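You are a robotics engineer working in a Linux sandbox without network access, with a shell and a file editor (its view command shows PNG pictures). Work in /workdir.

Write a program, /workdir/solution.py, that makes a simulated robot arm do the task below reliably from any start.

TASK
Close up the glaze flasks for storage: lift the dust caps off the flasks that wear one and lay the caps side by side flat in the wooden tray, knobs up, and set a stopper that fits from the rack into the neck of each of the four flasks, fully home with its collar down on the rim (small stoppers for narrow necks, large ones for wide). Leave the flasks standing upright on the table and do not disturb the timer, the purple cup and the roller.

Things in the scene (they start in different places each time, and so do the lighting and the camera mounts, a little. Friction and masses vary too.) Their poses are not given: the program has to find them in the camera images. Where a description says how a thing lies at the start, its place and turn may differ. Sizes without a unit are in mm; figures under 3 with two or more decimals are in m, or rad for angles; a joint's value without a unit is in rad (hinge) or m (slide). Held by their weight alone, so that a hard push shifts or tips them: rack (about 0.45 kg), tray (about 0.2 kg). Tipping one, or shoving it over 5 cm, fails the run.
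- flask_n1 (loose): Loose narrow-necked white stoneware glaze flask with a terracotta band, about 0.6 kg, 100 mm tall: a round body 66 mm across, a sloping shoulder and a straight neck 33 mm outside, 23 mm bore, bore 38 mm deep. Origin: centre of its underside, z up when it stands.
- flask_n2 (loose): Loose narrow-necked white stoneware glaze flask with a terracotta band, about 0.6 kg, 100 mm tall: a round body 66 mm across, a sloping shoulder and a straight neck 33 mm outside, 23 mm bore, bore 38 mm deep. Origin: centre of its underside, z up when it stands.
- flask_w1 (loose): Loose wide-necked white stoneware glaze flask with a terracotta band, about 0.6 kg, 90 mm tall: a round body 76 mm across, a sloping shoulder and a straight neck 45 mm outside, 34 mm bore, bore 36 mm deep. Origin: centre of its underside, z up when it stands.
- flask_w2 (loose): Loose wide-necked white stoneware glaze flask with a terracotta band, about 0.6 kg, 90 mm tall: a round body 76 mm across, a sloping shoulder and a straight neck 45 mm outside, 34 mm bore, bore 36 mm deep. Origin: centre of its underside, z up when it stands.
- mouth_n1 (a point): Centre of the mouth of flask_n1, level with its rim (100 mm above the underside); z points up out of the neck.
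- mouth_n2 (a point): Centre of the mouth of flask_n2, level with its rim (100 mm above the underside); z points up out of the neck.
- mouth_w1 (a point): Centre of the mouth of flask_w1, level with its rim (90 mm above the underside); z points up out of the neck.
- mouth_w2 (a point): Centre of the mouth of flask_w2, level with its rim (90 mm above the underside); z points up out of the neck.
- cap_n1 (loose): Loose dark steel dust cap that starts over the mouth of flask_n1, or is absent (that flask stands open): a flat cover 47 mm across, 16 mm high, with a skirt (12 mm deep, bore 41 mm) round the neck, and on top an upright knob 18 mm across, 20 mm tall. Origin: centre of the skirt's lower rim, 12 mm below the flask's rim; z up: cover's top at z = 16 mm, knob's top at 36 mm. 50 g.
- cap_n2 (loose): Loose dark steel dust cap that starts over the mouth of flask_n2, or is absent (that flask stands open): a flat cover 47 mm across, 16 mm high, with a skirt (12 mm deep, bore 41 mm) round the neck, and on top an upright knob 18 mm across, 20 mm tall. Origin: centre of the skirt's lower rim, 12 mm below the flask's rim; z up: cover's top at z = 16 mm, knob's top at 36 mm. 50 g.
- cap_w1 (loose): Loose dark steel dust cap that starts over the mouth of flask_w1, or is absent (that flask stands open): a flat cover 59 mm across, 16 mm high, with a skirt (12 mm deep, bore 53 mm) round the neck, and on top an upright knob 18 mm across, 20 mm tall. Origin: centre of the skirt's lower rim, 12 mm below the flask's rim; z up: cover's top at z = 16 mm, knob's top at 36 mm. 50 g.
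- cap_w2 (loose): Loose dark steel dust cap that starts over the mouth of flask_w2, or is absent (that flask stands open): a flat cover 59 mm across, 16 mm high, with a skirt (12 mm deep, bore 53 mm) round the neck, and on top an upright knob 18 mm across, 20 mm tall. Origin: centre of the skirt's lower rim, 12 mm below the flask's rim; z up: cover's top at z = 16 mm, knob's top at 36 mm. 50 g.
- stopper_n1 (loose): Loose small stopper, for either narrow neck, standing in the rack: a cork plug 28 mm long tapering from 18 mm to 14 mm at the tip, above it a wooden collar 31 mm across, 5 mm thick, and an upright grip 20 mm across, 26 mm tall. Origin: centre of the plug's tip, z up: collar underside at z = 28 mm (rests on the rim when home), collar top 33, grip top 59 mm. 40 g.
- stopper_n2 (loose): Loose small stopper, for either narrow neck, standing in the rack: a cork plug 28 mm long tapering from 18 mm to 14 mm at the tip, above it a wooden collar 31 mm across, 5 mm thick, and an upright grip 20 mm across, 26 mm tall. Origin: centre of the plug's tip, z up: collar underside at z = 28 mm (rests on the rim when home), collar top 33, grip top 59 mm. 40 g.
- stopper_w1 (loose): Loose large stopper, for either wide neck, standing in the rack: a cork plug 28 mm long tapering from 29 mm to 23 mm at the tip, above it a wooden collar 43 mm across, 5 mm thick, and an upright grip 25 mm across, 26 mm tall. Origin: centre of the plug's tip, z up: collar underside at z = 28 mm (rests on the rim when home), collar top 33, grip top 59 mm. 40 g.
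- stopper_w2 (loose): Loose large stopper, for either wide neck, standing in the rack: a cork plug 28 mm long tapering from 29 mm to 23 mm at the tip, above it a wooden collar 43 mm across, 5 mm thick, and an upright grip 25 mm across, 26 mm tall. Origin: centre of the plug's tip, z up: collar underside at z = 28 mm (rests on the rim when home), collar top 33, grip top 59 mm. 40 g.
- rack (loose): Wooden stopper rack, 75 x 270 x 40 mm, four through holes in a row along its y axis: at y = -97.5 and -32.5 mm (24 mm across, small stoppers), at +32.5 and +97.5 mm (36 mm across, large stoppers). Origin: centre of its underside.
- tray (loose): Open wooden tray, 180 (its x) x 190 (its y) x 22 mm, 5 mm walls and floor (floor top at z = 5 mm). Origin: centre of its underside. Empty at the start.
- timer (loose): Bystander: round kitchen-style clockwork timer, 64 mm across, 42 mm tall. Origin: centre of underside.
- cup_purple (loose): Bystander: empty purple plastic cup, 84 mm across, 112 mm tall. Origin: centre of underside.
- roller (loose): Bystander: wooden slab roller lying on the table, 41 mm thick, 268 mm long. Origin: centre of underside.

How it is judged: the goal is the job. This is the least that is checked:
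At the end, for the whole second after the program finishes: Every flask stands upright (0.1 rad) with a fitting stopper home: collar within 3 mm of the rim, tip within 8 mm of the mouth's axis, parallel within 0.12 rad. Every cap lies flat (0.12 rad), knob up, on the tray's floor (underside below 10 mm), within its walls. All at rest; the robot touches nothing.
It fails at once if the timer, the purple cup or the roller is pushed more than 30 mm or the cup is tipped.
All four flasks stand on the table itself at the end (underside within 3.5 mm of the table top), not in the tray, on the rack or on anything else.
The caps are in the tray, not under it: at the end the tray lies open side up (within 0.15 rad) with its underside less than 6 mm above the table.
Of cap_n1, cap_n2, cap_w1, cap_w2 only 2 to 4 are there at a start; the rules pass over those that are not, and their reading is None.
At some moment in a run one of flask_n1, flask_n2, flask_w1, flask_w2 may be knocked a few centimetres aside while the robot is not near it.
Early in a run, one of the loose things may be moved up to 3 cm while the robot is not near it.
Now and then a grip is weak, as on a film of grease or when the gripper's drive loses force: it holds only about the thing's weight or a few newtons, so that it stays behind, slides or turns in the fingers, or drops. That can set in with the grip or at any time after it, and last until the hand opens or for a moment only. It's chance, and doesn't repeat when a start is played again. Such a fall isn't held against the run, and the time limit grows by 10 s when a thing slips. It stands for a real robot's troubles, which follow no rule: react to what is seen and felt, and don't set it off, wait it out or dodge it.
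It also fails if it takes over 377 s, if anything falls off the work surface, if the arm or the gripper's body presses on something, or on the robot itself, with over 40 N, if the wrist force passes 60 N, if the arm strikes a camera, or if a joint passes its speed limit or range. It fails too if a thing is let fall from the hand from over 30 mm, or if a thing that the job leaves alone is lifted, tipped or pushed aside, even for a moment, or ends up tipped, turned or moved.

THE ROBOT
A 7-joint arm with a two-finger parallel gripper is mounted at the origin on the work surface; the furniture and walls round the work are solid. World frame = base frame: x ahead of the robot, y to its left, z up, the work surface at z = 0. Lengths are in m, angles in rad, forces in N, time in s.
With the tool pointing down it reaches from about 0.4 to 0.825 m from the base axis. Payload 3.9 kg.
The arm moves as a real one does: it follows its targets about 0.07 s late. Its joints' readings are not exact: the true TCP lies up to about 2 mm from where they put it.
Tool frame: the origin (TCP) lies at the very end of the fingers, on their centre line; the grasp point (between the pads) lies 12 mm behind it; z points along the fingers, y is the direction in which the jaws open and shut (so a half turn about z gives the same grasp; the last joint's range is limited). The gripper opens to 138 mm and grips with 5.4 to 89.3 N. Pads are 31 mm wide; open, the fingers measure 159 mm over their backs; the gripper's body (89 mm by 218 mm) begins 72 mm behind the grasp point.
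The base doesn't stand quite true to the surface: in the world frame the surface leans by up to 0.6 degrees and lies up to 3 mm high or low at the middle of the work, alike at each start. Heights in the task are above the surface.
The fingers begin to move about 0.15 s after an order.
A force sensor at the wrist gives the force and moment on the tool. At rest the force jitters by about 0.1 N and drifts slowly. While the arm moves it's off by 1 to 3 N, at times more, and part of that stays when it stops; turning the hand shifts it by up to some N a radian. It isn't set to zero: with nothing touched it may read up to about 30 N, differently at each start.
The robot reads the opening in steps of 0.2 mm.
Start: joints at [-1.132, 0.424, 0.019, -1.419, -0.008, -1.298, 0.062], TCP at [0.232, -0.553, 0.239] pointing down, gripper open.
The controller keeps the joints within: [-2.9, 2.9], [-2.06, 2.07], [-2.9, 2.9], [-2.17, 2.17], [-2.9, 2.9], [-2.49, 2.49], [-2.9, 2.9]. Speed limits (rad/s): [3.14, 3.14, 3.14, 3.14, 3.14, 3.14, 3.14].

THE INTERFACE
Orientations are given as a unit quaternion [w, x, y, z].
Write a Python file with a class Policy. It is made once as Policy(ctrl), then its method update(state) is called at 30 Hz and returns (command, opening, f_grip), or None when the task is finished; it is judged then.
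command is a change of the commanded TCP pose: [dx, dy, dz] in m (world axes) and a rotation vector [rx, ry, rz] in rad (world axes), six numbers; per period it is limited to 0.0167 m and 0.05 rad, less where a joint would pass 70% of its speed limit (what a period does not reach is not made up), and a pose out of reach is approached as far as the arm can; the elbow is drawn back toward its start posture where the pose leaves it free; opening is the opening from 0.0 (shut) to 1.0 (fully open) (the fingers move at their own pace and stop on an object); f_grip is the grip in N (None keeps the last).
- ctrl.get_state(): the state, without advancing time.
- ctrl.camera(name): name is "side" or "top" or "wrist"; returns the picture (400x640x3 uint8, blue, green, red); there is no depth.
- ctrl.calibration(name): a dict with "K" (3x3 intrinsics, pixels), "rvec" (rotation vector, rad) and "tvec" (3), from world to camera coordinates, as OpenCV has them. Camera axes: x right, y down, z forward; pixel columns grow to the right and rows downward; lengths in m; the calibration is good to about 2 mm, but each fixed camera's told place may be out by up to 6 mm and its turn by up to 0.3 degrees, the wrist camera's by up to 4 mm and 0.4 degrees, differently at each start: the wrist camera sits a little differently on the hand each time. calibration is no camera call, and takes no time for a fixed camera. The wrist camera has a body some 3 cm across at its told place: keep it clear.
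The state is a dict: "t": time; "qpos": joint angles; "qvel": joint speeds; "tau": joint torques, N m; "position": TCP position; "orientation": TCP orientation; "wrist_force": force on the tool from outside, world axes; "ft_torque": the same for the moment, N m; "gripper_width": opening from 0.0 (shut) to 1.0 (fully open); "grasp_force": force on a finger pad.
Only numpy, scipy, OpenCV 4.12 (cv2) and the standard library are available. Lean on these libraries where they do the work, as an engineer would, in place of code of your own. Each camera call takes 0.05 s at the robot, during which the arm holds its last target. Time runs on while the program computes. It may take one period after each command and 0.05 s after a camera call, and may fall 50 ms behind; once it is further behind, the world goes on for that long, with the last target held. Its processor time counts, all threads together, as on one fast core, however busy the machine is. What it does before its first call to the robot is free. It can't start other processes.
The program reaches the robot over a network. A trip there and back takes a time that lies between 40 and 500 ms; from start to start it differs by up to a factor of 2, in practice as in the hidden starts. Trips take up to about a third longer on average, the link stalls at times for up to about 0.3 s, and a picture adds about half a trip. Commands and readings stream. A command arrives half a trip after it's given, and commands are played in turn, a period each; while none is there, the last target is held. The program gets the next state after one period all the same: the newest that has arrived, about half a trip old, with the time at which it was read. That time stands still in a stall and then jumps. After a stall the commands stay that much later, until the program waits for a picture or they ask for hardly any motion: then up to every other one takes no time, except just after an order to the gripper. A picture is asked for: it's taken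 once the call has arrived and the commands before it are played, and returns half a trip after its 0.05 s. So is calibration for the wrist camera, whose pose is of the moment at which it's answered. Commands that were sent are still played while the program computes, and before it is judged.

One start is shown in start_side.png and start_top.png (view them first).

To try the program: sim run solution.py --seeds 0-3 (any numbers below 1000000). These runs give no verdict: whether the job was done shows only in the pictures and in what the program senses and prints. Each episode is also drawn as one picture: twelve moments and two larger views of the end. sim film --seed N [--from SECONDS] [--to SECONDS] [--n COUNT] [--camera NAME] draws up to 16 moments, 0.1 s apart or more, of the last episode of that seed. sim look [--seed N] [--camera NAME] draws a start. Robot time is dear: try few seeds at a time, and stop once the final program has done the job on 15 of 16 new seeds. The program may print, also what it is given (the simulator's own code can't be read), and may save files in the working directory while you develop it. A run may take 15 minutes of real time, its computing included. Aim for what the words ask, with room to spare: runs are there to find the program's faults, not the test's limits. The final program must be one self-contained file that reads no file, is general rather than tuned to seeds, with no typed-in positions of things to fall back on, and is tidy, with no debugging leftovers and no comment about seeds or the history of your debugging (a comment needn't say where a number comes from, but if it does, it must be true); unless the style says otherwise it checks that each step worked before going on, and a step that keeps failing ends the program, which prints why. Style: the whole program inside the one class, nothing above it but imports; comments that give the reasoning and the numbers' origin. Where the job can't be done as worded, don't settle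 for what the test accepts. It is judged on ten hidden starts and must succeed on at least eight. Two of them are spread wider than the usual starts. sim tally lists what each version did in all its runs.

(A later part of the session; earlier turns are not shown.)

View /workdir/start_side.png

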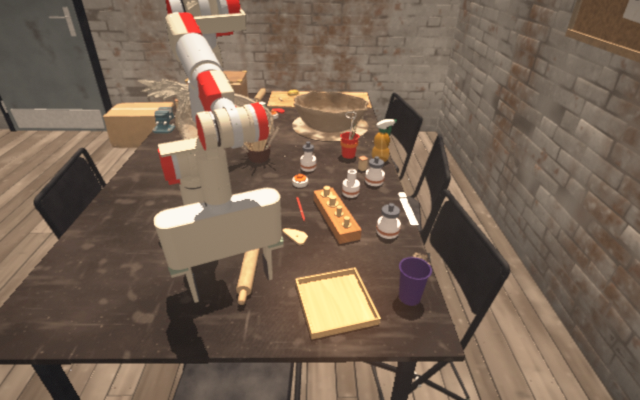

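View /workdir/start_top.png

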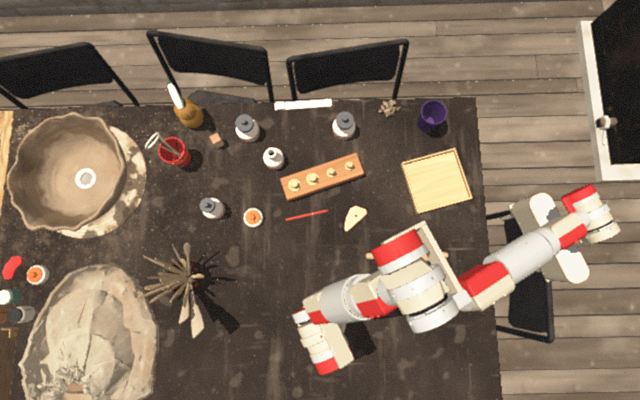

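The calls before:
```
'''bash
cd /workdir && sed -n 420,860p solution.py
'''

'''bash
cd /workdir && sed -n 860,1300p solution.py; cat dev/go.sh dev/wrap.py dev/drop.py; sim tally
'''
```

```text
                views.append(view)
                spot, radius = seen[0].origin + 20 * seen[0].turn[:, 2], 60
                yaw = self.nearest_yaw(spot)
        return None

    def inspect(self):
        """Looks over the finished flasks once more, since one may have been knocked."""
        view = None
        for flask in sorted(self.flasks, key=lambda flask: np.linalg.norm(flask.origin - self.tcp)):
            if not (view and self.in_sight(view, flask.origin + 90 * self.UP, 45)
                    and self.refresh(flask, view) and flask.state == "closed"):
                view = yield from self.visit(flask, self.nearest_yaw(flask.origin), 40)
            if flask.state != "closed":
                self.last_held_at = flask.origin
                stopper = yield from self.find_again(Record(kind="stopper", size=flask.size))
                yield from self.deliver(stopper, lambda: self.set_in_neck(flask))
                view = None

    def visit(self, flask, yaw, back):
        """Measures a flask from above, following it if it has been knocked aside."""
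        for z in (self.TRAVEL, self.TRAVEL, self.SURVEY, self.TRAVEL, self.TRAVEL):
            aim = flask.origin
            view = yield from self.look(self.vantage(aim, yaw, back if z == self.TRAVEL else 90, z))
            if (self.refresh(flask, self.without_held(view)) and z == self.TRAVEL
                    and np.linalg.norm(flask.origin - aim) < 15):
                return view
        raise RuntimeError(f"lost sight of a {flask.size} flask")

    # ----------------------------------------------------------------- planning

    def seat_on(self, flask, kind):
        return flask.origin + (self.FLASK[flask.size].height - self.KIND[kind].sink) * self.UP

    def support(self, points, kind):
        """Height over the table at which a thing comes to rest at each of the points."""
        heights = np.zeros(len(points))
        for oblong, half, top in ((self.tray, (88, 93), 5), (self.rack, (37.5, 135), 40)):
            heights[np.all(np.abs((points - oblong.origin) @ oblong.turn)[:, :2] < half, axis=1)] = top
        for _, y in self.HOLES if kind == "stopper" else ():
            hole = self.rack.origin + y * self.rack.turn[:, 1]
            heights[np.linalg.norm((points - hole)[:, :2], axis=1) < 7] = self.SEAT
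        for flask in self.flasks:
            near = np.linalg.norm((points - flask.origin)[:, :2], axis=1) < self.FLASK[flask.size].neck + 5
            heights[near] = self.FLASK[flask.size].height - self.KIND[kind].sink
        return heights

    def obstacles(self, but=None):
        """One cloud of surface points for each known thing."""
        def cloud(shape, thing):
            return thing.origin + self.shapes[shape].points[::2] @ thing.turn.T

        cup = self.cup + self.shapes["cup"].points[::3]
        return ([cloud((flask.state, flask.size), flask) for flask in self.flasks]
                + [cloud(("cap", cap.size), cap) for cap in self.laid]
                + [cloud(("head", s.size), s) for s in self.stoppers if s is not but]
                + [cloud("rack", self.rack), cloud("tray", self.tray)]
                + [cup - drop * self.UP for drop in (0, 40, 80)])

    @staticmethod
    def hand_boxes(width):
        """(low corner, high corner) in the tool frame of both fingers and the body, from the task."""
        inner, outer = width / 2, width / 2 + 11
        return np.array([[(-15.5, inner, -84), (15.5, outer, 0)],
                         [(-15.5, -outer, -84), (15.5, -inner, 0)],
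                         [(-44.5, -109, -280), (44.5, 109, -84)]])

    @staticmethod
    def box_points(box, count=2):
        return np.stack(np.meshgrid(*np.linspace(*box, count).T), axis=-1).reshape(-1, 3)

    def cost(self, pose, width, clouds):
        """How unwelcome a pose of the hand is; a gap starts to count under 20 mm."""
        turn = self.turn_of(pose)
        camera, wrist = (self.mount.eye - 20, self.mount.eye + 20), [(-65, -65, -410), (65, 65, -280)]
        boxes = np.vstack([self.hand_boxes(width), [camera, wrist]])
        points = ((np.vstack(clouds) - pose[:3]) @ turn)[:, None]
        outside = np.maximum(boxes[:, 0] - points, points - boxes[:, 1])
        gaps = np.linalg.norm(np.maximum(outside, 0), axis=2) + np.minimum(outside.max(axis=2), 0)
        gaps = np.minimum.reduceat(gaps.min(axis=1), np.cumsum([0] + [len(c) for c in clouds[:-1]]))
        # Unknown things on the table stand up to 190 mm tall: the lower the hand, the more they count.
        reach = width / 2 + 11
        underside = pose[:3] + np.vstack([self.box_points([(-45, -109, -84), (45, 109, -84)], 4),
                                          self.box_points([(-16, -reach, 0), (16, reach, 0)], 3),
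                                          self.box_points(camera)]) @ turn.T
        arm = pose[:3] + self.box_points([(-50, -50, -400), (50, 50, -150)], 5) @ turn.T
        clutter = (200 * self.cluttered(underside) + 1200 * self.cluttered(underside[underside[:, 2] < 50])
                   + 1000 * self.cluttered(arm[arm[:, 2] < 190]))
        reachable = self.within_reach(pose) and self.within_reach(self.above(pose))
        return (np.sum(np.maximum(20 - gaps, 0) ** 2 + self.CONTACT * (gaps < 2)) + clutter
                + 2 * self.CONTACT * (not reachable) + 15 * abs(pose[3] - self.pose[3]))

    def within_reach(self, pose):
        """Whether, with the elbow up, all joints stay in range and the wrist clear of its singularity.

        The shoulder's height (234), the upper arm (502), the forearm (406) and wrist to TCP
        (343) were fitted to the robot's joint and TCP readings.
        """
        turn = self.turn_of(pose)
        arm = pose[:3] - 343 * turn[:, 2] - 234 * self.UP
        span = np.linalg.norm(arm)
        if not 425 < span < 895:
            return False
        slope = np.arcsin(arm[2] / span) - np.arccos((406 ** 2 + span ** 2 - 502 ** 2) / (2 * 406 * span))
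        forearm = self.about("yz", (np.pi / 2 - slope, np.arctan2(arm[1], arm[0])))
        twist, bend, spin = Rotation.from_matrix(forearm.T @ turn @ self.about("z", np.pi)).as_euler("ZYZ")
        return abs(twist) < 1.9 and 0.35 < bend < 2.35 and abs(spin) < 2.6

    def yaws(self, point):
        """Yaws of the hand that keep the last joint (about azimuth - yaw) 0.6 rad inside its range."""
        azimuth = np.arctan2(point[1], point[0])
        return [yaw for yaw in self.pose[3] + np.radians(np.arange(-270, 271, 15)) if abs(yaw - azimuth) < 2.3]

    def nearest_yaw(self, point):
        azimuth = np.arctan2(point[1], point[0])
        return np.clip(self.pose[3], azimuth - 2, azimuth + 2)

    def vantage(self, point, yaw, back, z=TRAVEL):
        """A pose within reach from which the camera sees a point `back` mm ahead of the fingers."""
        xy = point[:2] - back * np.array([np.cos(yaw), np.sin(yaw)])
        radius = np.linalg.norm(xy)
        return np.r_[xy * np.clip(radius, 370, 815 if z <= self.TRAVEL else 760) / radius, z, yaw, 0]

    def overview(self, point, back=60):
        """A high vantage with the picture's long side along the world's x axis."""
        yaw = max(-np.pi / 2, np.arctan2(point[1], point[0]) - 2.3)
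        return self.vantage(point, yaw, back, self.SURVEY)

    def plan_grasp(self, thing):
        """The best way to take a thing: its pose, the jaws' opening and what may follow.

        `square`: the jaws close square to the thing's axis. `direct`: so held, it can go
        straight to its place. `blocked`: even this grasp is obstructed. Tilted and rough
        grasps are used only where they are needed.
        """
        clouds = self.obstacles(but=thing)

        def best(grasps):
            for grasp in grasps:
                cost = self.cost(grasp.pose, grasp.jaws, clouds)
                cost += self.CONTACT * any(np.all(np.abs(grasp.pose - p) < (8, 8, 8, 0.2, 0.2)) for p in self.bumped)
                grasp.blocked = cost > self.CONTACT or grasp.cost > self.CONTACT
                grasp.cost += cost
            return min(grasps, key=lambda grasp: grasp.cost)

        if thing.turn[2, 2] == 1:
            point = thing.origin + self.KIND[thing.kind].hold_at * self.UP
            grasp = best([Record(pose=np.r_[point, yaw, 0], jaws=self.JAWS, cost=0, square=True, direct=True)
                          for yaw in self.yaws(point)])
            if not grasp.blocked:
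                return grasp
            others = [self.square_grasp(thing, yaw, pitch) for yaw in self.yaws(point) for pitch in (-0.45, 0.45)]
            return min(grasp, best(others), key=lambda grasp: grasp.cost)
        # The hand tilts toward the handle, which shares the turn between taking and putting.
        axis, azimuth = thing.turn[:, 2], np.arctan2(thing.origin[1], thing.origin[0])
        yaws = np.arctan2(axis[1], axis[0]) + np.pi * np.arange(-2, 3) if axis[2] > -0.98 else self.yaws(thing.origin)
        grasp = best([self.square_grasp(thing, yaw, pitch) for yaw in yaws if abs(yaw - azimuth) < 2.5
                      for pitch in np.radians(range(-50, 51, 5))])
        if not grasp.blocked:
            return grasp
        others = [self.rough_grasp(thing, yaw, pitch) for yaw in self.yaws(thing.origin) for pitch in (-0.45, 0, 0.45)]
        return min(grasp, best(others), key=lambda grasp: grasp.cost)

    def square_grasp(self, thing, yaw, pitch):
        """The grasp with this yaw and pitch in which the pads cover most of the thing's handle."""
        axis, turn = thing.turn[:, 2], self.turn_of(np.r_[0, 0, 0, yaw, pitch])
        # A cap that is tipped over 35 degrees shields its knob, and is taken across its skirt.
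        by_skirt = thing.kind == "cap" and axis[2] < 0.82
        radius = self.CAP[thing.size].cover if thing.kind == "cap" else self.STOPPER[thing.size].collar
        low, high = (0, 16) if by_skirt else self.KIND[thing.kind].handle
        handle = thing.origin + np.linspace(low, high, 14)[:, None] * axis
        shifts = np.array([(x, 0, z) for x in range(-14, 15) for z in range(-10, 12)])
        tcps = handle.mean(axis=0) + shifts @ turn.T
        on_pad = (handle - tcps[:, None]) @ turn
        covered = np.mean((np.abs(on_pad[..., 0]) < 13) & (on_pad[..., 2] < -1), axis=1)
        edges = [(x, 0, z) for x in (-15.5, 15.5) for z in range(-24, 1, 4)] + [(0, 0, 0)]
        fingers = tcps[:, None] + np.array(edges) @ turn.T
        free = fingers[..., 2].min(axis=1) > self.surface_of(thing)[:, 2].min() + 2
        if not by_skirt:  # keep off the collar or cover, where it juts out under the pads
            along = (fingers - thing.origin) @ axis
            aside = np.linalg.norm(fingers - thing.origin - along[..., None] * axis, axis=2)
            free &= np.all((along > low + 2.5) | (aside > 0.9 * radius), axis=1)
        merits = free * covered - 0.005 * np.linalg.norm(shifts - (0, 0, 8), axis=1)
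        lean = np.arctan2(axis @ turn[:, 0], -axis @ turn[:, 2])
        direct = not by_skirt and self.LEANS[0] < lean < self.LEANS[1]
        cost = (200 * (1 - merits.max()) + 2 * self.CONTACT * (merits.max() < 0.4) + 60 * pitch ** 2
                + (300 * abs(lean) if by_skirt else 150 * lean ** 2 + 600 * (not direct)))
        return Record(pose=np.r_[tcps[merits.argmax()], yaw, pitch], cost=cost, square=True, direct=direct,
                      jaws=2 * radius + 18 if by_skirt else self.JAWS)

    def rough_grasp(self, thing, yaw, pitch):
        """A grasp across the whole of a fallen thing, only to carry it out of a tight corner."""
        points, turn = self.surface_of(thing), self.turn_of(np.r_[0, 0, 0, yaw, pitch])
        across = points @ turn[:, 1]
        centre = (points[across.argmin()] + points[across.argmax()]) / 2
        tcp = np.r_[centre[:2], points[:, 2].min() + 4 + 15.5 * abs(np.sin(pitch))]
        skew = abs(thing.turn[:, 2] @ turn[:, 1])
        return Record(pose=np.r_[tcp, yaw, pitch], jaws=np.ptp(across) + 14, square=False, direct=False,
                      cost=1100 + 200 * skew + 60 * pitch ** 2)

    def surface_of(self, thing):
        return thing.origin + self.shapes[thing.kind, thing.size].points @ thing.turn.T

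    def plan_slot(self):
        """The free place in the tray, and the yaw, that leave the hand most room."""
        clouds = self.obstacles()
        targets = [self.on_table(self.tray.origin + self.tray.turn[:, :2] @ slot, 5) for slot in self.SLOTS]
        options = [(target, yaw) for target in targets for yaw in self.yaws(target)
                   if all(np.linalg.norm(target - cap.origin) > 50 for cap in self.laid)]
        return min(options, key=lambda option: self.cost(self.pose_to_put(*option), self.JAWS, clouds))

    def lean(self):
        """Angle of the held thing's axis from the fingers' line, about the jaws' axis."""
        return np.arctan2(self.held.turn[0, 2], -self.held.turn[2, 2])

    def pose_to_put(self, origin, yaw):
        """The hand's pose that has the held thing upright at origin."""
        pose = np.r_[origin, yaw, -self.lean()]
        pose[:3] -= self.turn_of(pose) @ self.held.origin
        return pose

    # ------------------------------------------------------------------- moving

    @staticmethod
    def turn_of(pose):
        return Rotation.from_euler("xyz", (np.pi, pose[4], pose[3])).as_matrix()

    @staticmethod
    def at_height(pose, z):
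        return np.r_[pose[:2], z, pose[3:]]

    def above(self, pose):
        """The pose at the height for travelling; tilted, the body and camera hang up to 60 mm lower."""
        return self.at_height(pose, self.TRAVEL + 60 * abs(np.sin(pose[4])))

    def raised(self, pose, by):
        return self.at_height(pose, pose[2] + by)

    def offset_to(self, pose, position, turn):
        return np.r_[pose[:3] - position, Rotation.from_matrix(self.turn_of(pose) @ turn.T).as_rotvec()]

    def step_to(self, pose):
        step = self.offset_to(pose, self.pose[:3], self.turn_of(self.pose))
        self.pose = pose
        return step

    def move(self, pose):
        """A minimum-jerk move: up to 350 mm/s and 1.3 rad/s (the limits: 500 and 1.5), 700 mm/s2.

        It curves round the base, since a straight line may pass too close for the elbow.
        """
        start, end = (np.r_[np.hypot(*p[:2]), np.arctan2(p[1], p[0]), p[2:]] for p in (self.pose, pose))
        change = end - start
        length = np.linalg.norm(change[:3] * (1, max(start[0], end[0]), 1))
        # Tilting swings the wrist round the fingertips, and is given twice the time.
        angle = np.linalg.norm(change[3:]) + abs(change[4])
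        # Such a move peaks at 1.875 times its mean speed and at 5.8 length / time^2.
        seconds = max(1.875 * length / 350, 1.875 * angle / 1.3, np.sqrt(5.8 * length / 700),
                      np.sqrt(5.8 * angle / 4))
        for u in np.linspace(0, 1, int(30 * seconds) + 2)[1:-1]:
            radius, azimuth, *rest = start + change * u ** 3 * (10 - 15 * u + 6 * u * u)
            yield self.step_to(np.r_[radius * np.cos(azimuth), radius * np.sin(azimuth), rest])
        yield self.step_to(pose)

    def rise(self):
        """Goes up, slowly at first: the joints break free one by one, and a brisk start swerves by 7 mm."""
        if self.pose[2] < self.TRAVEL - 30:
            start = self.pose
            for u in np.linspace(0, 1, 28)[1:]:
                yield self.step_to(self.raised(start, 28 * u ** 1.5))
        if self.pose[2] < self.above(self.pose)[2]:
            yield from self.move(self.above(self.pose))

    def travel(self, pose):
        yield from self.rise()
        yield from self.move(pose)

    def approach(self, pose):
        """Comes down to a pose from straight above, or nearly so."""
        if np.linalg.norm(pose[:2] - self.pose[:2]) > 20 or np.abs(pose[3:] - self.pose[3:]).max() > 0.1:
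            yield from self.travel(self.above(pose))
            if pose[4] != 0:
                yield from self.settle(4, 0.2)
        yield from self.move(pose)

    def settle(self, tolerance, still_for):
        """Waits until the hand is still and within tolerance of its pose, and makes up any shortfall.

        After a move the elbow drifts back and the first joint hunts by some mm for over a second.
        """
        for _ in range(4):
            began, trail = self.time, []
            while True:
                yield np.zeros(6)
                trail.append(np.r_[self.time, self.tcp])
                recent = np.array([entry for entry in trail if entry[0] >= self.time - still_for])
                still = (len(recent) > 3 and self.time - began >= still_for
                         and np.ptp(recent[:, 1:], axis=0).max() < min(tolerance / 2, 0.8))
                error = self.offset_to(self.pose, self.tcp, self.turn)
                miss = max(np.linalg.norm(error[:3]), 150 * np.linalg.norm(error[3:]))
                if still and miss < tolerance:
                    return
                if self.time - began > still_for + (1.7 if still else 3.7):
                    break
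            count = 6 + int(miss / 2)
            for _ in range(count):
                yield error / count
        if miss > 3 * tolerance:
            raise RuntimeError(f"the arm does not reach {self.pose[:3].round()}")

    def press(self, pose, speed, limit):
        """Moves down to pose at speed (mm/s); stops and returns True on meeting limit (N)."""
        rest = self.force[2]  # the sensor has no zero of its own
        path = list(np.linspace(self.pose, pose, int(30 * abs(pose[2] - self.pose[2]) / speed) + 2)[1:])
        for goal in path + [pose] * 45:
            yield self.step_to(goal)
            if self.force[2] - rest > limit:
                yield from self.move(self.at_height(self.pose, self.tcp[2] + 0.5))
                return True
            if goal is pose and self.tcp[2] < pose[2] + 0.5:
                break
        return False

    def set_jaws(self, opening):
        """Orders the jaws and waits until they have moved and stopped."""
        self.opening = opening
        began, start, trail = self.time, self.width, []
        while self.time - began < 2.5:
            yield np.zeros(6)
            trail.append((self.time, self.width))
            recent = [width for time, width in trail if time >= self.time - 0.15]
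            if len(recent) > 2 and np.ptp(recent) < 0.5 and abs(self.width - start) > 2:
                return

    def release(self, opening):
        self.held = None
        yield from self.set_jaws(opening)
        yield from self.rise()

    def look(self, pose=None):
        """A wrist picture, taken again if the hand crept between the readings round it."""
        if pose is not None:
            yield from self.travel(pose)
        yield from self.settle(4, 0.2)
        for _ in range(3):
            before = self.tcp
            picture = self.ctrl.camera("wrist")
            self.read(self.ctrl.get_state())
            if np.linalg.norm(self.tcp - before) < 0.8:
                break
        return self.make_view(picture, self.tcp, self.turn, self.width)

    # ----------------------------------------------------------- finding things

    def read_top_picture(self):
        """Sets rough places for tray, rack and cup; returns likely places of flasks, best first."""
        cell = 4
        grid = np.dstack(np.meshgrid(np.arange(0, 950, cell), np.arange(-800, 800, cell)))
        in_reach = (np.abs(np.linalg.norm(grid, axis=2) - 600) < 270) & (grid[..., 0] > 150)
        x, y = np.meshgrid(*2 * [np.arange(-40, 41) * cell])

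        def plan(height):
            flat = self.sample(self.first_picture, self.project(self.top, self.on_table(grid, height)))
            return cv2.split(np.log(np.float32(flat) + 10))

        def stand_out(feature, distance):
            inside, outside = distance <= 0, (distance > 3) & (distance <= 14)
            kernel = inside / inside.sum() - outside / outside.sum()
            return np.where(in_reach, cv2.filter2D(feature, -1, np.float32(kernel)), -1)

        def oblong(feature, half_x, half_y):
            found = []
            for angle in np.radians(np.arange(-90, 90, 5)):
                u, v = x * np.cos(angle) + y * np.sin(angle), y * np.cos(angle) - x * np.sin(angle)
                scores = stand_out(feature, np.maximum(abs(u) - half_x, abs(v) - half_y))
                found.append(Record(score=scores.max(), turn=self.about("z", angle),
                                    origin=self.on_table(grid.reshape(-1, 2)[scores.argmax()])))
            return max(found, key=lambda pose: pose.score)

        # Against the dark table the tray is bright, the rack bright and warm, the cup purple, a flask white.
        self.tray = oblong(plan(20)[1], 90, 95)
        blue, green, red = plan(40)
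        self.rack = oblong(2 * red - blue, 37.5, 135)
        blue, green, red = plan(80)
        scores = stand_out(np.minimum(red, blue) - green, np.hypot(x, y) - 40)
        self.cup = self.on_table(grid.reshape(-1, 2)[scores.argmax()])
        scores = stand_out(plan(55)[0], np.hypot(x, y) - 35)
        peaks = (scores == maximum_filter(scores, 13)) & (scores > 0.15)
        spots = self.on_table(grid[peaks][np.argsort(-scores[peaks])])
        # A cap hides most of the white, so the bright spots are ranked by their outlines.
        view = Record(**vars(self.top), **self.edges_of(self.first_picture))
        found = [self.see_flask(view, spot, 15, self.FLASK, []) for spot in spots[self.support(spots, "cap") == 0][:18]]
        return [flask.origin for flask in sorted(found, key=lambda flask: -flask.score)[:10]]

    def map_clutter(self):
        """Marks what is neither bare table nor a known thing in the first top picture."""
        log = np.log(np.float32(cv2.medianBlur(self.first_picture, 3)) + 10)
        table = self.project(self.top, self.around(self.rack.origin, 200, pitch=10))
        bare = np.median(self.sample(log, table[None])[0], axis=0)
        self.clutter = np.float32(np.abs(log - bare).max(axis=2) > 0.4)
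        for points in self.obstacles():
            self.blot(self.clutter, self.top, points, 3)

    def cluttered(self, points):
        return self.sample(self.clutter, self.project(self.top, points)[None]).mean() if len(points) else 0

    def changed_spots(self, kind, picture):
        """Places where something of a cap's or stopper's colour has turned up since the start."""
        now, first = (np.log(cv2.GaussianBlur(np.float32(image), None, 1) + 10)
                      for image in (picture, self.first_picture))
        change = now - first - np.median(now - first, axis=(0, 1))
        warmer = change[..., 2] - change[..., 0]
        # Steel is colder in hue than all it may lie on; wood is brighter, or shades the tray.
        news = np.float32(-3 * warmer if kind == "cap" else np.maximum(change[..., 1], -0.4 * change[..., 1]))
        # The arm is never back to the pixel: leave out all large clutter, with a border.
        news *= 1 - cv2.dilate(cv2.erode(self.clutter, np.ones((15, 15))), np.ones((31, 31)))
        for points in self.obstacles()[:len(self.flasks) + len(self.laid) + len(self.stoppers)]:
            self.blot(news, self.top, points, 1)
        grid = np.dstack(np.meshgrid(np.arange(100, 900, 4), np.arange(-700, 700, 4)))
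        news = cv2.GaussianBlur(self.sample(news, self.project(self.top, self.on_table(grid, 15))), None, 2.5)
        peaks = ((news == maximum_filter(news, 15)) & (news > 0.08)
                 & (np.abs(np.linalg.norm(grid, axis=2) - 580) < 270))
        spots = self.on_table(grid[peaks])
        nearness = 1 / (300 + np.linalg.norm(spots - self.last_held_at * (1, 1, 0), axis=1))
        return spots[np.argsort(-news[peaks] * nearness)][:4]

    def calibrate_mount(self, views):
        """Corrects the wrist camera's told place by where it sees the dark finger pads.

        Their face (28 x 49 mm) and thickness (2.9 mm) were measured in wrist pictures.
        Averaging the views washes out the edges of what lies behind them.
        """
        y = views[0].width / 2
        pads = self.wire([path for s in (-1, 1) for path in (
            [(14, s * (y + 2.9), 0), (14, s * (y + 2.9), -49), (4, s * (y + 2.9), -49)],
            [(14, s * y, 0), (-14, s * y, 0), (-14, s * y, -15)])], 1.5)
        mean = self.make_view(np.mean([view.image for view in views], axis=0), np.zeros(3), np.eye(3), 2 * y)
        mean.mask[:] = 1
        pose = self.locate(mean, pads, self.box_points([(-6, -6, -5), (6, 6, 5)], 11),
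                           leeway=(4, 4, 4, 0, 0, 0.007))
        if pose.score < self.SEEN:
            raise RuntimeError("the wrist camera does not show the finger pads")
```

```text
            raise RuntimeError("the wrist camera does not show the finger pads")
        self.mount.axes = pose.turn.T @ self.mount.axes
        self.mount.eye = pose.turn.T @ (self.mount.eye - pose.origin)
        for view in views:
            self.place_view(view)

    def fit_plane(self, heights):
        """The table's plane through (point, error) pairs, drawn toward the task's bounds on it."""
        rows = [np.r_[1, point] / error for point, error in heights]
        rows += [np.r_[1, self.rack.origin[:2], 0] / 3, (0, 1 / 0.006, 0, 0), (0, 0, 1 / 0.006, 0)]
        rows = np.vstack(rows)
        self.plane = np.linalg.lstsq(rows[:, :3], rows[:, 3], rcond=None)[0]

    def see_oblong(self, views, name, last, measure_height=False):
        """The tray's or rack's pose near its last one, or None."""
        shape, leeway = self.shapes[name], (20, 20, 20 * measure_height, 0, 0, 0.2)
        pose = self.fit(views, shape, last.origin, last.turn, leeway)
        if measure_height or pose.score < 0.75:
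            # The tray is so nearly square that the top picture may have it a quarter turn off.
            quarters = (0, 90) if name == "tray" and measure_height else (0,)
            turns = [self.about("z", np.radians(q + a)) @ last.turn for q in quarters for a in range(-12, 13, 3)]
            origins = self.around(last.origin, 45, pitch=3)
            found = [self.locate(view, shape, origins, turns, leeway) for view in views]
            pose = max((self.fit(views, shape, p.origin, p.turn, leeway) for p in found), key=lambda p: p.score)
        return pose if pose.score > self.SEEN else None

    def see_cup(self, view):
        pose = self.locate(view, self.shapes["cup"], self.around(self.cup, 50))
        if pose.score > self.SURE:
            self.cup = pose.origin

    def see_stoppers(self, views, holes):
        """Measures the stoppers in the given holes, which also tells the rack's two ends apart."""
        options = []
        for turn in (self.rack.turn, self.rack.turn @ self.about("z", np.pi)):
            stoppers = []
            for size, y in holes:
                hole = self.on_table(self.rack.origin + y * turn[:, 1], self.SEAT)
                origins = self.around(hole, 14, self.SEAT)
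                pose = max((self.locate(view, self.shapes["head", size], origins) for view in views),
                           key=lambda pose: pose.score)
                stoppers.append(Record(kind="stopper", size=size, hole=y, turn=pose.turn, score=pose.score,
                                       origin=pose.origin if pose.score > self.SEEN else hole))
            options.append((sum(stopper.score for stopper in stoppers), turn, stoppers))
        _, self.rack.turn, self.stoppers = max(options, key=lambda option: option[0])

    def see_flask(self, view, near, radius, sizes, others, states=None):
        """The flask that best explains the picture near a place, with its size and state."""
        origins = self.around(near, radius, avoid=[other.origin for other in others])
        flask = max((Record(size=size, state=state, **vars(self.locate(view, self.shapes[state, size], origins)))
                     for size in sizes for state in states or ("open", self.cover)), key=lambda f: f.score)
        if self.warmth(self.colour(view, flask.origin + 12 * self.circle(12) + 50 * self.UP)) > 0.7:
            flask.score = 0  # the timer is as round and white, but has an orange dial (warmth about 1)
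        if self.cover == "closed":
            # From above a collar has the outline of the rim, so colour tells. Wood is some 0.3
            # warmer than the shoulder, or else overexposed; a bare bore's red stays under 200.
            f, circle = self.FLASK[flask.size], self.circle(24)
            bore, rim, shoulder = (self.colour(view, flask.origin + r * circle + z * self.UP) for r, z in (
                (5, f.height), (f.bore + 2, f.height + 2), (f.body - 5, f.shoulder + 5)))
            wood = self.warmth(rim) - self.warmth(shoulder) > 0.17 or bore[2] > 235
            flask.state = "closed" if wood else "open"
        return flask

    def refresh(self, flask, view):
        """Measures a flask anew, searching wider if it is not where it was; False if not seen."""
        others = [other for other in self.flasks if other is not flask]
        found = self.see_flask(view, flask.origin, 10, [flask.size], others)
        if found.score < 0.55:
            found = self.see_flask(view, flask.origin, 110, [flask.size], others, [flask.state])
            if found.score < self.SURE or found.state != flask.state:
                return False
            self.say(f"a {flask.size} flask has been moved")
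        vars(flask).update(vars(found))
        return True

    def glance(self, view):
        """Keeps track of the flasks that happen to be in view: they are obstacles too."""
        for flask in self.flasks:
            shape = self.shapes[flask.state, flask.size]
            if (self.in_sight(view, flask.origin + 70 * self.UP, 30)
                    and self.rate(view, shape, flask.origin, flask.turn) < 0.3):
                state = flask.state
                self.refresh(flask, view)
                flask.state = state

    def see_held(self, view):
        """Updates the held thing's pose in the hand.

        Seen from one side, sliding down looks much like shifting toward the camera, so the
        simplest account is kept unless a freer one matches clearly better.
        """
        if not self.holding():
            return
        held = self.held
        view = Record(**{**vars(view), "axes": self.mount.axes, "eye": self.mount.eye})
        leaning = abs(self.lean()) > 0.2
        shape = self.shapes["hanging" if held.kind == "stopper" and not leaning else held.kind, held.size]
        pose = self.fit([view], shape, held.origin, held.turn, (2, 0.3, 0.2, 0, 0, 0))
        slid = self.locate(view, shape, held.origin + np.arange(-6, 21)[:, None] * self.UP, [held.turn],
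                           (0.15, 0.3, 3, 0, 0, 0))
        shifted = abs(pose.origin[0] - held.origin[0]) > 1.5
        if slid.score > pose.score + (-0.03 if shifted else 0.08):
            pose = slid
        if leaning or pose.score < 0.35:  # what hangs plumb has no cause to turn
            middle = np.mean(self.KIND[held.kind].handle)
            shifts = np.array([(x, 0, z) for x in range(-12, 13, 2) for z in range(-6, 19, 2)])
            turned = self.locate(view, shape, held.origin + middle * held.turn[:, 2] + shifts,
                                 [self.about("y", a) @ held.turn for a in np.radians(range(-60, 61, 6))],
                                 (2, 0.3, 2, 0, 0.05, 0), offset=lambda turn: -middle * turn[:, 2])
            if turned.score > max(pose.score + (0.08 if leaning else 0.25), self.SEEN):
                pose = turned
        if pose.score > 0.35:
            held.origin, held.turn = pose.origin, pose.turn

    def see_loose(self, view, thing, spot, radius):
        """The best few matches, best first, for a thing in any attitude that rests on whatever is there."""
        shape, middle = self.shapes[thing.kind, thing.size], self.KIND[thing.kind].handle[0]
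        places = self.around(spot, radius, pitch=3)
        places[:, 2] += self.support(places, thing.kind)
        # Only places with the right colour and edges about are worth trying, and old clutter less so.
        promise = cv2.blur(view.material, (25, 25)) * cv2.blur(np.linalg.norm(view.field, axis=2) * view.mask, (51, 51))
        promise = self.sample(promise, self.project(view, places + 18 * self.UP)[None])[0]
        promise *= 1 - 0.7 * self.sample(self.clutter, self.project(self.top, places + 10 * self.UP)[None])[0]
        places = places[np.argsort(-promise)[:min(np.sum(promise > 0.02), 1500)]]
        if not len(places):
            return []
        turns = [self.about("yz", (tilt, heading)) for tilt in np.radians(range(0, 181, 15))
                 for heading in np.linspace(0, 2 * np.pi, max(round(28 * np.sin(tilt)), 1), endpoint=False)]

        def resting(turn):
            return np.r_[-middle * turn[:2, 2], -(shape.points @ turn[2]).min()]

        poses = self.matches(view, shape, places, turns, (10, 10, 1, 0.2, 0.2, 0.2), resting, 24)
        return [pose for pose in poses if pose.score > 0.4 and self.filled(view, shape, pose)][:6]

    def agree_on(self, thing, views, poses):
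        """The loose thing in the pose that two views both bear out best, or None."""
        shape = self.shapes[thing.kind, thing.size]
        if thing.kind == "stopper":  # plug and grip look alike: try the best few end for end as well
            poses = poses + [Record(origin=p.origin + 61 * p.turn[:, 2], turn=p.turn * (1, -1, -1))
                             for p in sorted(poses, key=lambda p: -p.score)[:3]]
        pose = max((self.fit(views, shape, p.origin, p.turn, (10, 10, 10, 0.2, 0.2, 0.2)) for p in poses),
                   key=lambda p: p.score)
        # What rests on something has a surer height from that than from the two views.
        for turn, tilting, handicap in ((pose.turn, 0.2, 0.04), (np.eye(3), 0, 0.07)):
            centre = pose.origin + self.KIND[thing.kind].handle[0] * pose.turn[:, 2]
            z = self.on_table(centre)[2] + self.support(centre[None], thing.kind)[0] - (shape.points @ turn[2]).min()
            origin = np.r_[(centre - self.KIND[thing.kind].handle[0] * turn[:, 2])[:2], z]
            if abs(z - pose.origin[2]) < 10 and np.sum(turn[:, 2] * pose.turn[:, 2]) > 0.93:
                resting = self.fit(views, shape, origin, turn, (10, 10, 0, tilting, tilting, 0))
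                if resting.score > pose.score - handicap:
                    pose = resting
        if pose.score > 0.45 and all(self.filled(view, shape, pose) for view in views):
            return Record(kind=thing.kind, size=thing.size, **vars(pose))
        return None

    def only_material(self, view, kind):
        """The view with a map of what has the colour of steel or of wood, and only the edges there.

        Lit or shaded, the table's pixels keep to one line of red minus blue against green.
        Steel lies about 0.15 of its brightness to the cold side of that line. Wood is warm
        like the table, but brighter.
        """
        blue, green, red = cv2.split(view.image)
        table = (view.mask > 0) & (green > 20) & (green < np.percentile(green[view.mask > 0], 70))
        pixels = np.c_[green[table], (red - blue)[table]][::20]
        dx, dy, x, y = cv2.fitLine(pixels, cv2.DIST_HUBER, 2, 0.01, 0.01).ravel()
        if kind == "cap":
            material = (y + dy / dx * (green - x) - (red - blue) > 0.06 * (green + 20)) & (green < 215)
        else:
            material = ((red - blue > max(1.6 * y, 25)) & (green > x)) | (green > 215)
        view.material = np.float32(material) * view.mask
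        view.field = view.field * cv2.dilate(view.material, np.ones((11, 11)))[..., None]
        return view

    def filled(self, view, shape, pose):
        """Whether the inside of a pose's outline is mostly of the thing's material."""
        pixels = self.project(view, pose.origin + (shape.points * (0.6, 0.6, 1)) @ pose.turn.T)[None]
        return self.sample(view.material, pixels).sum() > 0.6 * self.sample(view.mask, pixels).sum()

    def without_held(self, view):
        """The view with the held thing masked out."""
        view = Record(**{**vars(view), "mask": view.mask.copy()})
        if self.holding():
            self.blot(view.mask, self.mount, self.surface_of(self.held), 3)
        return view

    def without_known(self, view):
        """The view with all caps, stoppers and flasks masked out that are as they should be."""
        self.glance(view)
        known = self.obstacles()[len(self.flasks):len(self.flasks) + len(self.laid) + len(self.stoppers)]
        for flask, points in zip(self.flasks, self.obstacles()):
            if flask.state == "open" and self.in_sight(view, flask.origin + 95 * self.UP, 20):
                seen = self.see_flask(view, flask.origin, 4, [flask.size], [])
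                if seen.state != "open" or seen.score < 0.68:
                    continue  # the missing thing may be sitting on it
            known.append(points)
        for points in known:
            self.blot(view.mask, view, points, 2)
        return view

    # ------------------------------------------------------ outlines and edges

    def make_shapes(self):
        shapes = {}
        for size, f in self.FLASK.items():
            c, s = self.CAP[size], self.STOPPER[size]
            floor, bore = f.height - f.depth, f.bore + 0.4  # a bore shows its full size: see lathe
            flask = np.array([(0, 0), (f.body, 0), (f.body, f.shoulder), (f.neck, floor + 4),
                              (f.neck, f.height), (bore, f.height), (bore, floor), (0, floor)])
            cap = np.array([(c.skirt, 0), (c.cover, 0), (c.cover, 16), (9, 16), (9, 36), (0, 36),
                            (0, 12), (c.skirt, 12)])
            # From above, the collar shows only the edge of its top.
            head = np.array([(0, 32), (s.collar, 33), (s.grip, 33), (s.grip, 59), (0, 59)])
            plug = [(0, 0), (s.tip, 0), (s.plug, 28)]
            stopper = np.vstack([plug, [(s.collar, 28)], head[1:]])
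            for name, profiles in dict(open=[flask], capped=[flask, cap + (0, f.height - 12)],
                                       closed=[flask, head + (0, f.height - 28)],
                                       cap=[cap], stopper=[stopper], head=[head],
                                       hanging=[np.vstack([plug, head[1:]])]).items():
                shapes[name, size] = self.lathe(profiles)

        def rectangle(x, y, z):
            return [(x, y, z), (-x, y, z), (-x, -y, z), (x, -y, z), (x, y, z)]

        shapes["cup"] = self.lathe([np.array([(39, 111), (42, 111), (42, 112), (39, 112)])])  # its rim
        shapes["tray"] = self.wire([rectangle(90, 95, 22), rectangle(85, 90, 22)], 5)
        shapes["rack"] = self.wire([rectangle(37.5, 135, 40)], 5)
        return shapes

    @staticmethod
    def circle(count):
        angle = np.linspace(0, 2 * np.pi, count, endpoint=False)
        return np.c_[np.cos(angle), np.sin(angle), 0 * angle]

    @staticmethod
    def wire(paths, pitch):
        """A shape of straight edges that nothing of its own hides."""
        points, tangents = [], []
        for path in paths:
            for a, b in zip(np.array(path[:-1], float), np.array(path[1:], float)):
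                length = np.linalg.norm(b - a)
                points.append(np.linspace(a, b, int(length / pitch) + 3)[1:-1])
                tangents.append(np.tile((b - a) / length, (len(points[-1]), 1)))
        return Record(points=np.vstack(points), tangents=np.vstack(tangents), solid=None)

    def lathe(self, profiles):
        """A turned shape from closed (radius, height) profiles.

        `solid` is its section in cells of 0.25 mm, starting 2 mm below the origin.
< truncated lines 251-280 >
...p.tile(along, (len(line), 1))])
            # A point is hidden if the ray from it to the eye passes through the solid.
            rays = (eye - points) / np.linalg.norm(eye - points, axis=1)[:, None]
            march = points[:, None] + rays[:, None] * np.r_[1, 2:110:2.5][:, None]
            rows = np.clip(4 * march[..., 2] + 8.5, 0, 599).astype(int)
            columns = np.clip(4 * np.hypot(march[..., 0], march[..., 1]) + 0.5, 0, 199).astype(int)
            clear = ~shape.solid[rows, columns].any(axis=1)
            points, tangents = points[clear], tangents[clear]
        return points @ turn.T, tangents @ turn.T

    @staticmethod
    def edges_of(picture):
        """A picture with its field of edge directions.

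        The field holds (cos, sin) of twice the direction, so that light and dark may swap
        sides. It saturates at a contrast of about 2.5 % a pixel, in shadow as in full light.
        """
        image = cv2.GaussianBlur(np.float32(picture), None, 0.7)
        log = cv2.log(image + 25)
        gx, gy = (cv2.Sobel(log, cv2.CV_32F, *order, scale=1 / 8) for order in ((1, 0), (0, 1)))
        xx, yy, xy = (cv2.transform(product, np.ones((1, 3))) for product in (gx * gx, gy * gy, gx * gy))
        field = np.dstack([xx - yy, 2 * xy]) / (xx + yy + 0.025 ** 2)[..., None]
        return dict(image=image, field=field, mask=np.ones(image.shape[:2], np.float32))

    def make_view(self, picture, tcp, turn, width):
        return self.place_view(Record(K=self.mount.K, tcp=tcp, turn=turn, width=width, **self.edges_of(picture)))

    def place_view(self, view):
        """Gives a view the camera's pose, and a mask that leaves out the hand."""
        view.axes, view.eye = view.turn @ self.mount.axes, view.tcp + view.turn @ self.mount.eye
        view.mask[:325], view.mask[325:] = 1, 0  # the gripper's body fills the picture from about row 330 down
        for side, finger in zip((1, -1), self.hand_boxes(view.width)):
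            slide = [(-20, side * view.width / 2, -90), (17, side * (view.width / 2 + 55), -78)]
            for box in (finger, slide):
                self.blot(view.mask, self.mount, self.box_points(box), 2)
        return view

    def rate(self, view, shape, origin, turn):
        """How well a view bears out a pose: 1 if every edge is there, about 0 for clutter."""
        points, tangents = self.outline(shape, origin, turn, view.eye)
        pixels, normals = self.image_edges(view, origin + points, tangents)
        visible = self.sample(view.mask, pixels[None])[0]
        match = np.sum(self.sample(view.field, pixels[None])[0] * self.doubled(normals), axis=1)
        return visible @ match / max(visible.sum(), 0.5 * len(visible), 1)

    def locate(self, view, shape, origins, turns=(np.eye(3),), leeway=SLIDING, offset=None):
        return self.matches(view, shape, origins, turns, leeway, offset, 3)[0]

    def matches(self, view, shape, origins, turns, leeway, offset, keep):
        """Tries every origin, plus offset(turn), with every turn; fits and ranks the most promising."""
        field = cv2.GaussianBlur(view.field * view.mask[..., None], None, 1.0)
        tried = []
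        for turn in turns:
            places = origins + offset(turn) if offset else origins
            centre = places.mean(axis=0)
            points, tangents = (part[::2] for part in self.outline(shape, centre, turn, view.eye))
            doubled = self.doubled(self.image_edges(view, centre + points, tangents)[1])
            found = self.sample(field, self.project(view, places[:, None] + points))
            scores = found.reshape(len(places), -1) @ doubled.ravel() / len(points)
            for _ in range(2):
                best = np.argmax(scores)
                tried.append((scores[best], places[best], turn))
                scores[np.linalg.norm(places - places[best], axis=1) < 6] = -1
        tried.sort(key=lambda pose: -pose[0])
        return sorted((self.fit([view], shape, origin, turn, leeway) for _, origin, turn in tried[:keep]),
                      key=lambda pose: -pose.score)

    def fit(self, views, shape, origin, turn, leeway):
        """Pulls a pose onto the nearest edges, by robust Gauss-Newton steps of shrinking reach (pixels)."""
        leeway, moved = np.array(leeway, float), np.zeros(6)
        for reach in (4, 3, 2, 2, 1.5, 1.5):
            rows, gaps = (np.concatenate(part) for part in zip(
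                *(self.edge_gaps(view, shape, origin, turn, reach) for view in views)))
            rows, change = rows * leeway, np.zeros(6)
            for _ in range(4):
                weighted = rows.T / (1 + ((gaps - rows @ change) / (0.35 * reach)) ** 2)
                change = np.linalg.solve(weighted @ rows + np.eye(6), weighted @ gaps - moved)
            moved += change
            origin = origin + (change * leeway)[:3]
            turn = Rotation.from_rotvec((change * leeway)[3:]).as_matrix() @ turn
        return Record(origin=origin, turn=turn,
                      score=np.mean([self.rate(view, shape, origin, turn) for view in views]))

    def edge_gaps(self, view, shape, origin, turn, reach):
        """For each point of an outline, its derivative by the pose and its distance to an edge."""
        points, tangents = self.outline(shape, origin, turn, view.eye)
        pixels, normals = self.image_edges(view, origin + points, tangents)
        offsets = np.arange(-reach - 1, reach + 1.1, 0.5)
        profiles = self.sample(view.image, pixels[:, None] + normals[:, None] * offsets[:, None])
        steps = np.linalg.norm(profiles[:, 2:] - profiles[:, :-2], axis=2)
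        steps /= profiles.mean(axis=(1, 2))[:, None] + 25
        inner = steps[:, 1:-1]
        peaks = inner * (inner >= steps[:, :-2]) * (inner > steps[:, 2:]) * (inner > 0.035)
        best = np.argmax(np.sqrt(peaks) * np.exp(-0.5 * (offsets[2:-2] / reach) ** 2), axis=1)
        each = np.arange(len(best))
        a, b, c = (steps[each, best + k] for k in range(3))
        gaps = offsets[2 + best] + 0.25 * (c - a) / np.maximum(2 * b - a - c, 1e-6)  # parabola's vertex
        nudges = [axis + 0 * points for axis in np.eye(3)] + [np.cross(axis, points) for axis in np.eye(3)]
        shifts = (self.project(view, origin + points + 1e-3 * np.array(nudges)) - pixels) / 1e-3
        good = (peaks[each, best] > 0) & (self.sample(view.mask, pixels[None])[0] > 0.99)
        return np.sum(shifts * normals, axis=2).T[good], gaps[good]

    # ------------------------------------------------------------------ helpers

    @staticmethod
    def camera_of(calibration):
        axes = cv2.Rodrigues(np.asarray(calibration["rvec"], float))[0].T
        return Record(K=np.asarray(calibration["K"]), axes=axes,
                      eye=-1000 * axes @ np.ravel(calibration["tvec"]))

    @staticmethod
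    def project(camera, points):
        seen = (points - camera.eye) @ (camera.axes @ camera.K.T)
        return seen[..., :2] / np.maximum(seen[..., 2:], 1)

    def image_edges(self, camera, points, tangents):
        pixels = self.project(camera, points)
        along = self.project(camera, points + 0.1 * tangents) - pixels
        return pixels, along[:, ::-1] * (1, -1) / (np.linalg.norm(along, axis=1)[:, None] + 1e-9)

    @staticmethod
    def doubled(normals):
        x, y = normals.T
        return np.c_[x * x - y * y, 2 * x * y]

    @staticmethod
    def sample(image, pixels):
        return cv2.remap(image, np.float32(pixels), None, cv2.INTER_LINEAR)

    def blot(self, mask, camera, points, margin):
        hull = cv2.convexHull(np.int32(np.clip(self.project(camera, points), -5000, 5000)))
        cv2.fillConvexPoly(mask, hull, 0)
        cv2.polylines(mask, [hull], True, 0, 2 * margin)

    def colour(self, view, points):
        """Median blue, green and red at those of the points that are in view."""
        pixels = self.project(view, points)[None]
        seen = self.sample(view.image, pixels)[0][self.sample(view.mask, pixels)[0] > 0.99]
        return np.median(seen, axis=0) if len(seen) else np.full(3, np.nan)

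    @staticmethod
    def warmth(colour):
        return np.log((colour[2] + 10) / (colour[0] + 10))

    def in_sight(self, view, point, radius):
        return self.sample(view.mask, self.project(view, point + radius * self.circle(8))[None]).min() > 0.99

    def on_table(self, xy, height=0):
        xy = np.asarray(xy, float)[..., :2]
        return np.concatenate([xy, (self.plane[0] + xy @ self.plane[1:] + height)[..., None]], axis=-1)

    def around(self, centre, radius, height=0, pitch=2.5, avoid=()):
        """A disc of trial origins at a height over the table, kept 30 mm from those in avoid."""
        line = np.arange(-(radius // pitch), radius // pitch + 1) * pitch
        grid = np.stack(np.meshgrid(line, line), axis=-1).reshape(-1, 2)
        grid = centre[:2] + grid[np.hypot(*grid.T) <= radius]
        keep = np.ones(len(grid), bool)
        for other in avoid:
            keep &= np.linalg.norm(grid - other[:2], axis=1) > 30
        return self.on_table(grid[keep] if keep.any() else grid, height)

    @staticmethod
#!/bin/bash
# usage: go.sh seeds [verbose] [extra wrapper]
cd /workdir; (cat solution.py; echo "VERBOSE=${2:-1}"; cat dev/wrap.py $3) > dev/run.py; sim run dev/run.py --seeds $1

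import pickle as _pk, time as _tm
_Base=Policy
class Policy(_Base):
    def __init__(s,ctrl):
        s._pics=[];s._log=[];s._txt=[]
        super().__init__(ctrl)
    def make_view(s,picture,tcp,turn,width):
        v=super().make_view(picture,tcp,turn,width)
        if picture.dtype==np.uint8: s._pics.append(dict(t=s.time,im=picture,tcp=tcp,turn=turn,width=width,held=s.held and dict(vars(s.held))))
        return v
    def say(s,text):
        s._txt.append(f"{s.time:6.1f} [{len(s._pics)-1}] {text}")
        if VERBOSE or 'giving' in text or 'done' in text: print(s._txt[-1])
    def update(s,state):
        try: r=super().update(state)
        except Exception:
            import traceback; traceback.print_exc(); s._txt.append(traceback.format_exc()); r=None
        s._log.append(np.r_[s.time,s.tcp,s.force,s.width,state['grasp_force'],s.opening,getattr(s,'pose',np.zeros(5)),state['qpos']])
        if r is None or len(s._log)%300==0:
            if not hasattr(s,'_name'): s._name='data/r_%d.pkl'%(_tm.time()*100%1e8); print(s._name)
            keep={k:v for k,v in vars(s).items() if k in('mount','plane','flasks','tray','rack','cup','laid','stoppers','top','first_picture','clutter','_tops','home')}
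            _pk.dump((s._pics,np.array(s._log),keep,s._txt),open(s._name,'wb'))
        return r
    def _d(s,t): s._txt.append(f"{s.time:6.1f} [{len(s._pics)-1}]    . {t}"); (VERBOSE>1) and print(s._txt[-1])
    def see_held(s,v):
        super().see_held(v)
        if s.holding():
            vv=Record(**{**vars(v), "axes": s.mount.axes, "eye": s.mount.eye})
            s._d(f"held {s.held.origin.round(1)} lean {s.lean():.2f} {s.rate(vv,s.shapes[s.held.kind,s.held.size],s.held.origin,s.held.turn):.2f} w {s.width:.1f}")
    def see_flask(s,view,near,radius,*a):
        f=super().see_flask(view,near,radius,*a); radius!=15 and s._d(f"flask r{radius} {f.size} {f.state} {f.origin.round(1)} d {(f.origin-near)[:2].round(1)} {f.score:.2f}"); return f
    def locate(s,view,shape,origins,*a,**k):
        p=super().locate(view,shape,origins,*a,**k); import sys
        who=sys._getframe(1).f_code.co_name
        if who in('uncap','choose_stopper','lay_in_tray','is_home','see_loose','calibrate_mount'): s._d(f"{who} {p.origin.round(1)} d {(p.origin-origins.mean(0))[:2].round(1)} ax {p.turn[:,2].round(2)} {p.score:.2f}")
        return p
    def see_oblong(s,v,n,*a,**k):
        p=super().see_oblong(v,n,*a,**k); s._d(f"{n} {p and (p.origin.round(1),round(float(p.score),2))}"); return p
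    def press(s,pose,speed,limit):
        r=yield from super().press(pose,speed,limit)
        if r or speed==8: s._d(f"press v{speed} hit {r} above goal {s.tcp[2]-pose[2]:.1f} xy {(s.tcp-pose[:3])[:2].round(1)}")
        return r
    def pick(s,t,g):
        s._d(f"pick {t.kind} at {t.origin.round(1)} ax {t.turn[:,2].round(2)} grasp {g.pose.round(2).tolist()} jaws {g.jaws:.0f} cost {g.cost:.0f} sq {g.square} direct {g.direct}")
        return (yield from super().pick(t,g))
    def see_loose(s,*a):
        r=super().see_loose(*a); s._d("loose "+"; ".join(f"{p.origin.round()} {p.turn[:,2].round(2)} {p.score:.2f}" for p in r[:2])); return r
    def agree_on(s,*a):
        p=super().agree_on(*a); s._d(f"agree {p and (p.origin.round(1),p.turn[:,2].round(2),round(float(p.score),2))}"); return p
    def changed_spots(s,k,pic):
        r=super().changed_spots(k,pic); s._tops=getattr(s,'_tops',[])+[pic]; s._d(f"spots {r.round().tolist()}"); return r

_W=Policy
class Policy(_W):
    """dev only: lets chosen things fall from the hand, to exercise recovery"""
    def __init__(s,c):
        import os
        s._n=0;s._t=None;s._was=False;s._open=0;s._seen=set()
        super().__init__(c)
    def deliver(s,thing,put):
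        s._n+=1; k=(thing.kind,sum(x[0]==thing.kind for x in s._seen)); s._seen.add(k); s._arm=k[1] in DROP[thing.kind]; s._dist=15+37*((s._n*7+int(s.rack.origin[1]))%4)
        yield from super().deliver(thing,put)
    def pick(s,t,g):
        r=yield from super().pick(t,g)
        if r and s._arm: s._t=s.pose[:2].copy(); s._arm=False
        return r
    def update(s,st):
        r=super().update(st)
        if r is None: return r
        if s._t is not None and s.held and (np.linalg.norm(s.pose[:2]-s._t)>s._dist or s.pose[2]<190):
            s._t=None;s._open=9;s._w=s.width+5;s.say(f"INJECT drop at {s.pose.round()}")
        if s._open: s._open-=1; return r[0],s._w/138,r[2]
        return r
version 1, dev/p0.py: 1 runs, on seeds 0; peak wrist force 0 N, highest fall 0 mm, largest shift of a thing to be left alone 0 mm
version 2, dev/p1.py: 1 runs, on seeds 1; peak wrist force 4 N, highest fall 0 mm, largest shift of a thing to be left alone 0 mm
version 3, dev/p2.py: 1 runs, on seeds 1; peak wrist force 6 N, highest fall 0 mm, largest shift of a thing to be left alone 0 mm
version 4, dev/run.py: 1 runs, on seeds 1; peak wrist force 3 N, highest fall 0 mm, largest shift of a thing to be left alone 0 mm
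version 5, dev/run.py: 1 runs, on seeds 1; peak wrist force 21 N, highest fall 2 mm, largest shift of a thing to be left alone 4 mm
version 6, dev/run.py: 4 runs, on seeds 0-3; peak wrist force 26 N, highest fall 0 mm, largest shift of a thing to be left alone 6 mm
version 7, dev/run.py: 2 runs, on seeds 2-3; peak wrist force 60 N, highest fall 146 mm, largest shift of a thing to be left alone 7 mm
version 8, dev/run.py: 2 runs, on seeds 4-5; peak wrist force 41 N, highest fall 115 mm, largest shift of a thing to be left alone 1 mm
version 9, dev/run.py: 2 runs, on seeds 4-5; peak wrist force 23 N, highest fall 125 mm, largest shift of a thing to be left alone 2 mm
The program as it stands hasn't run.
```

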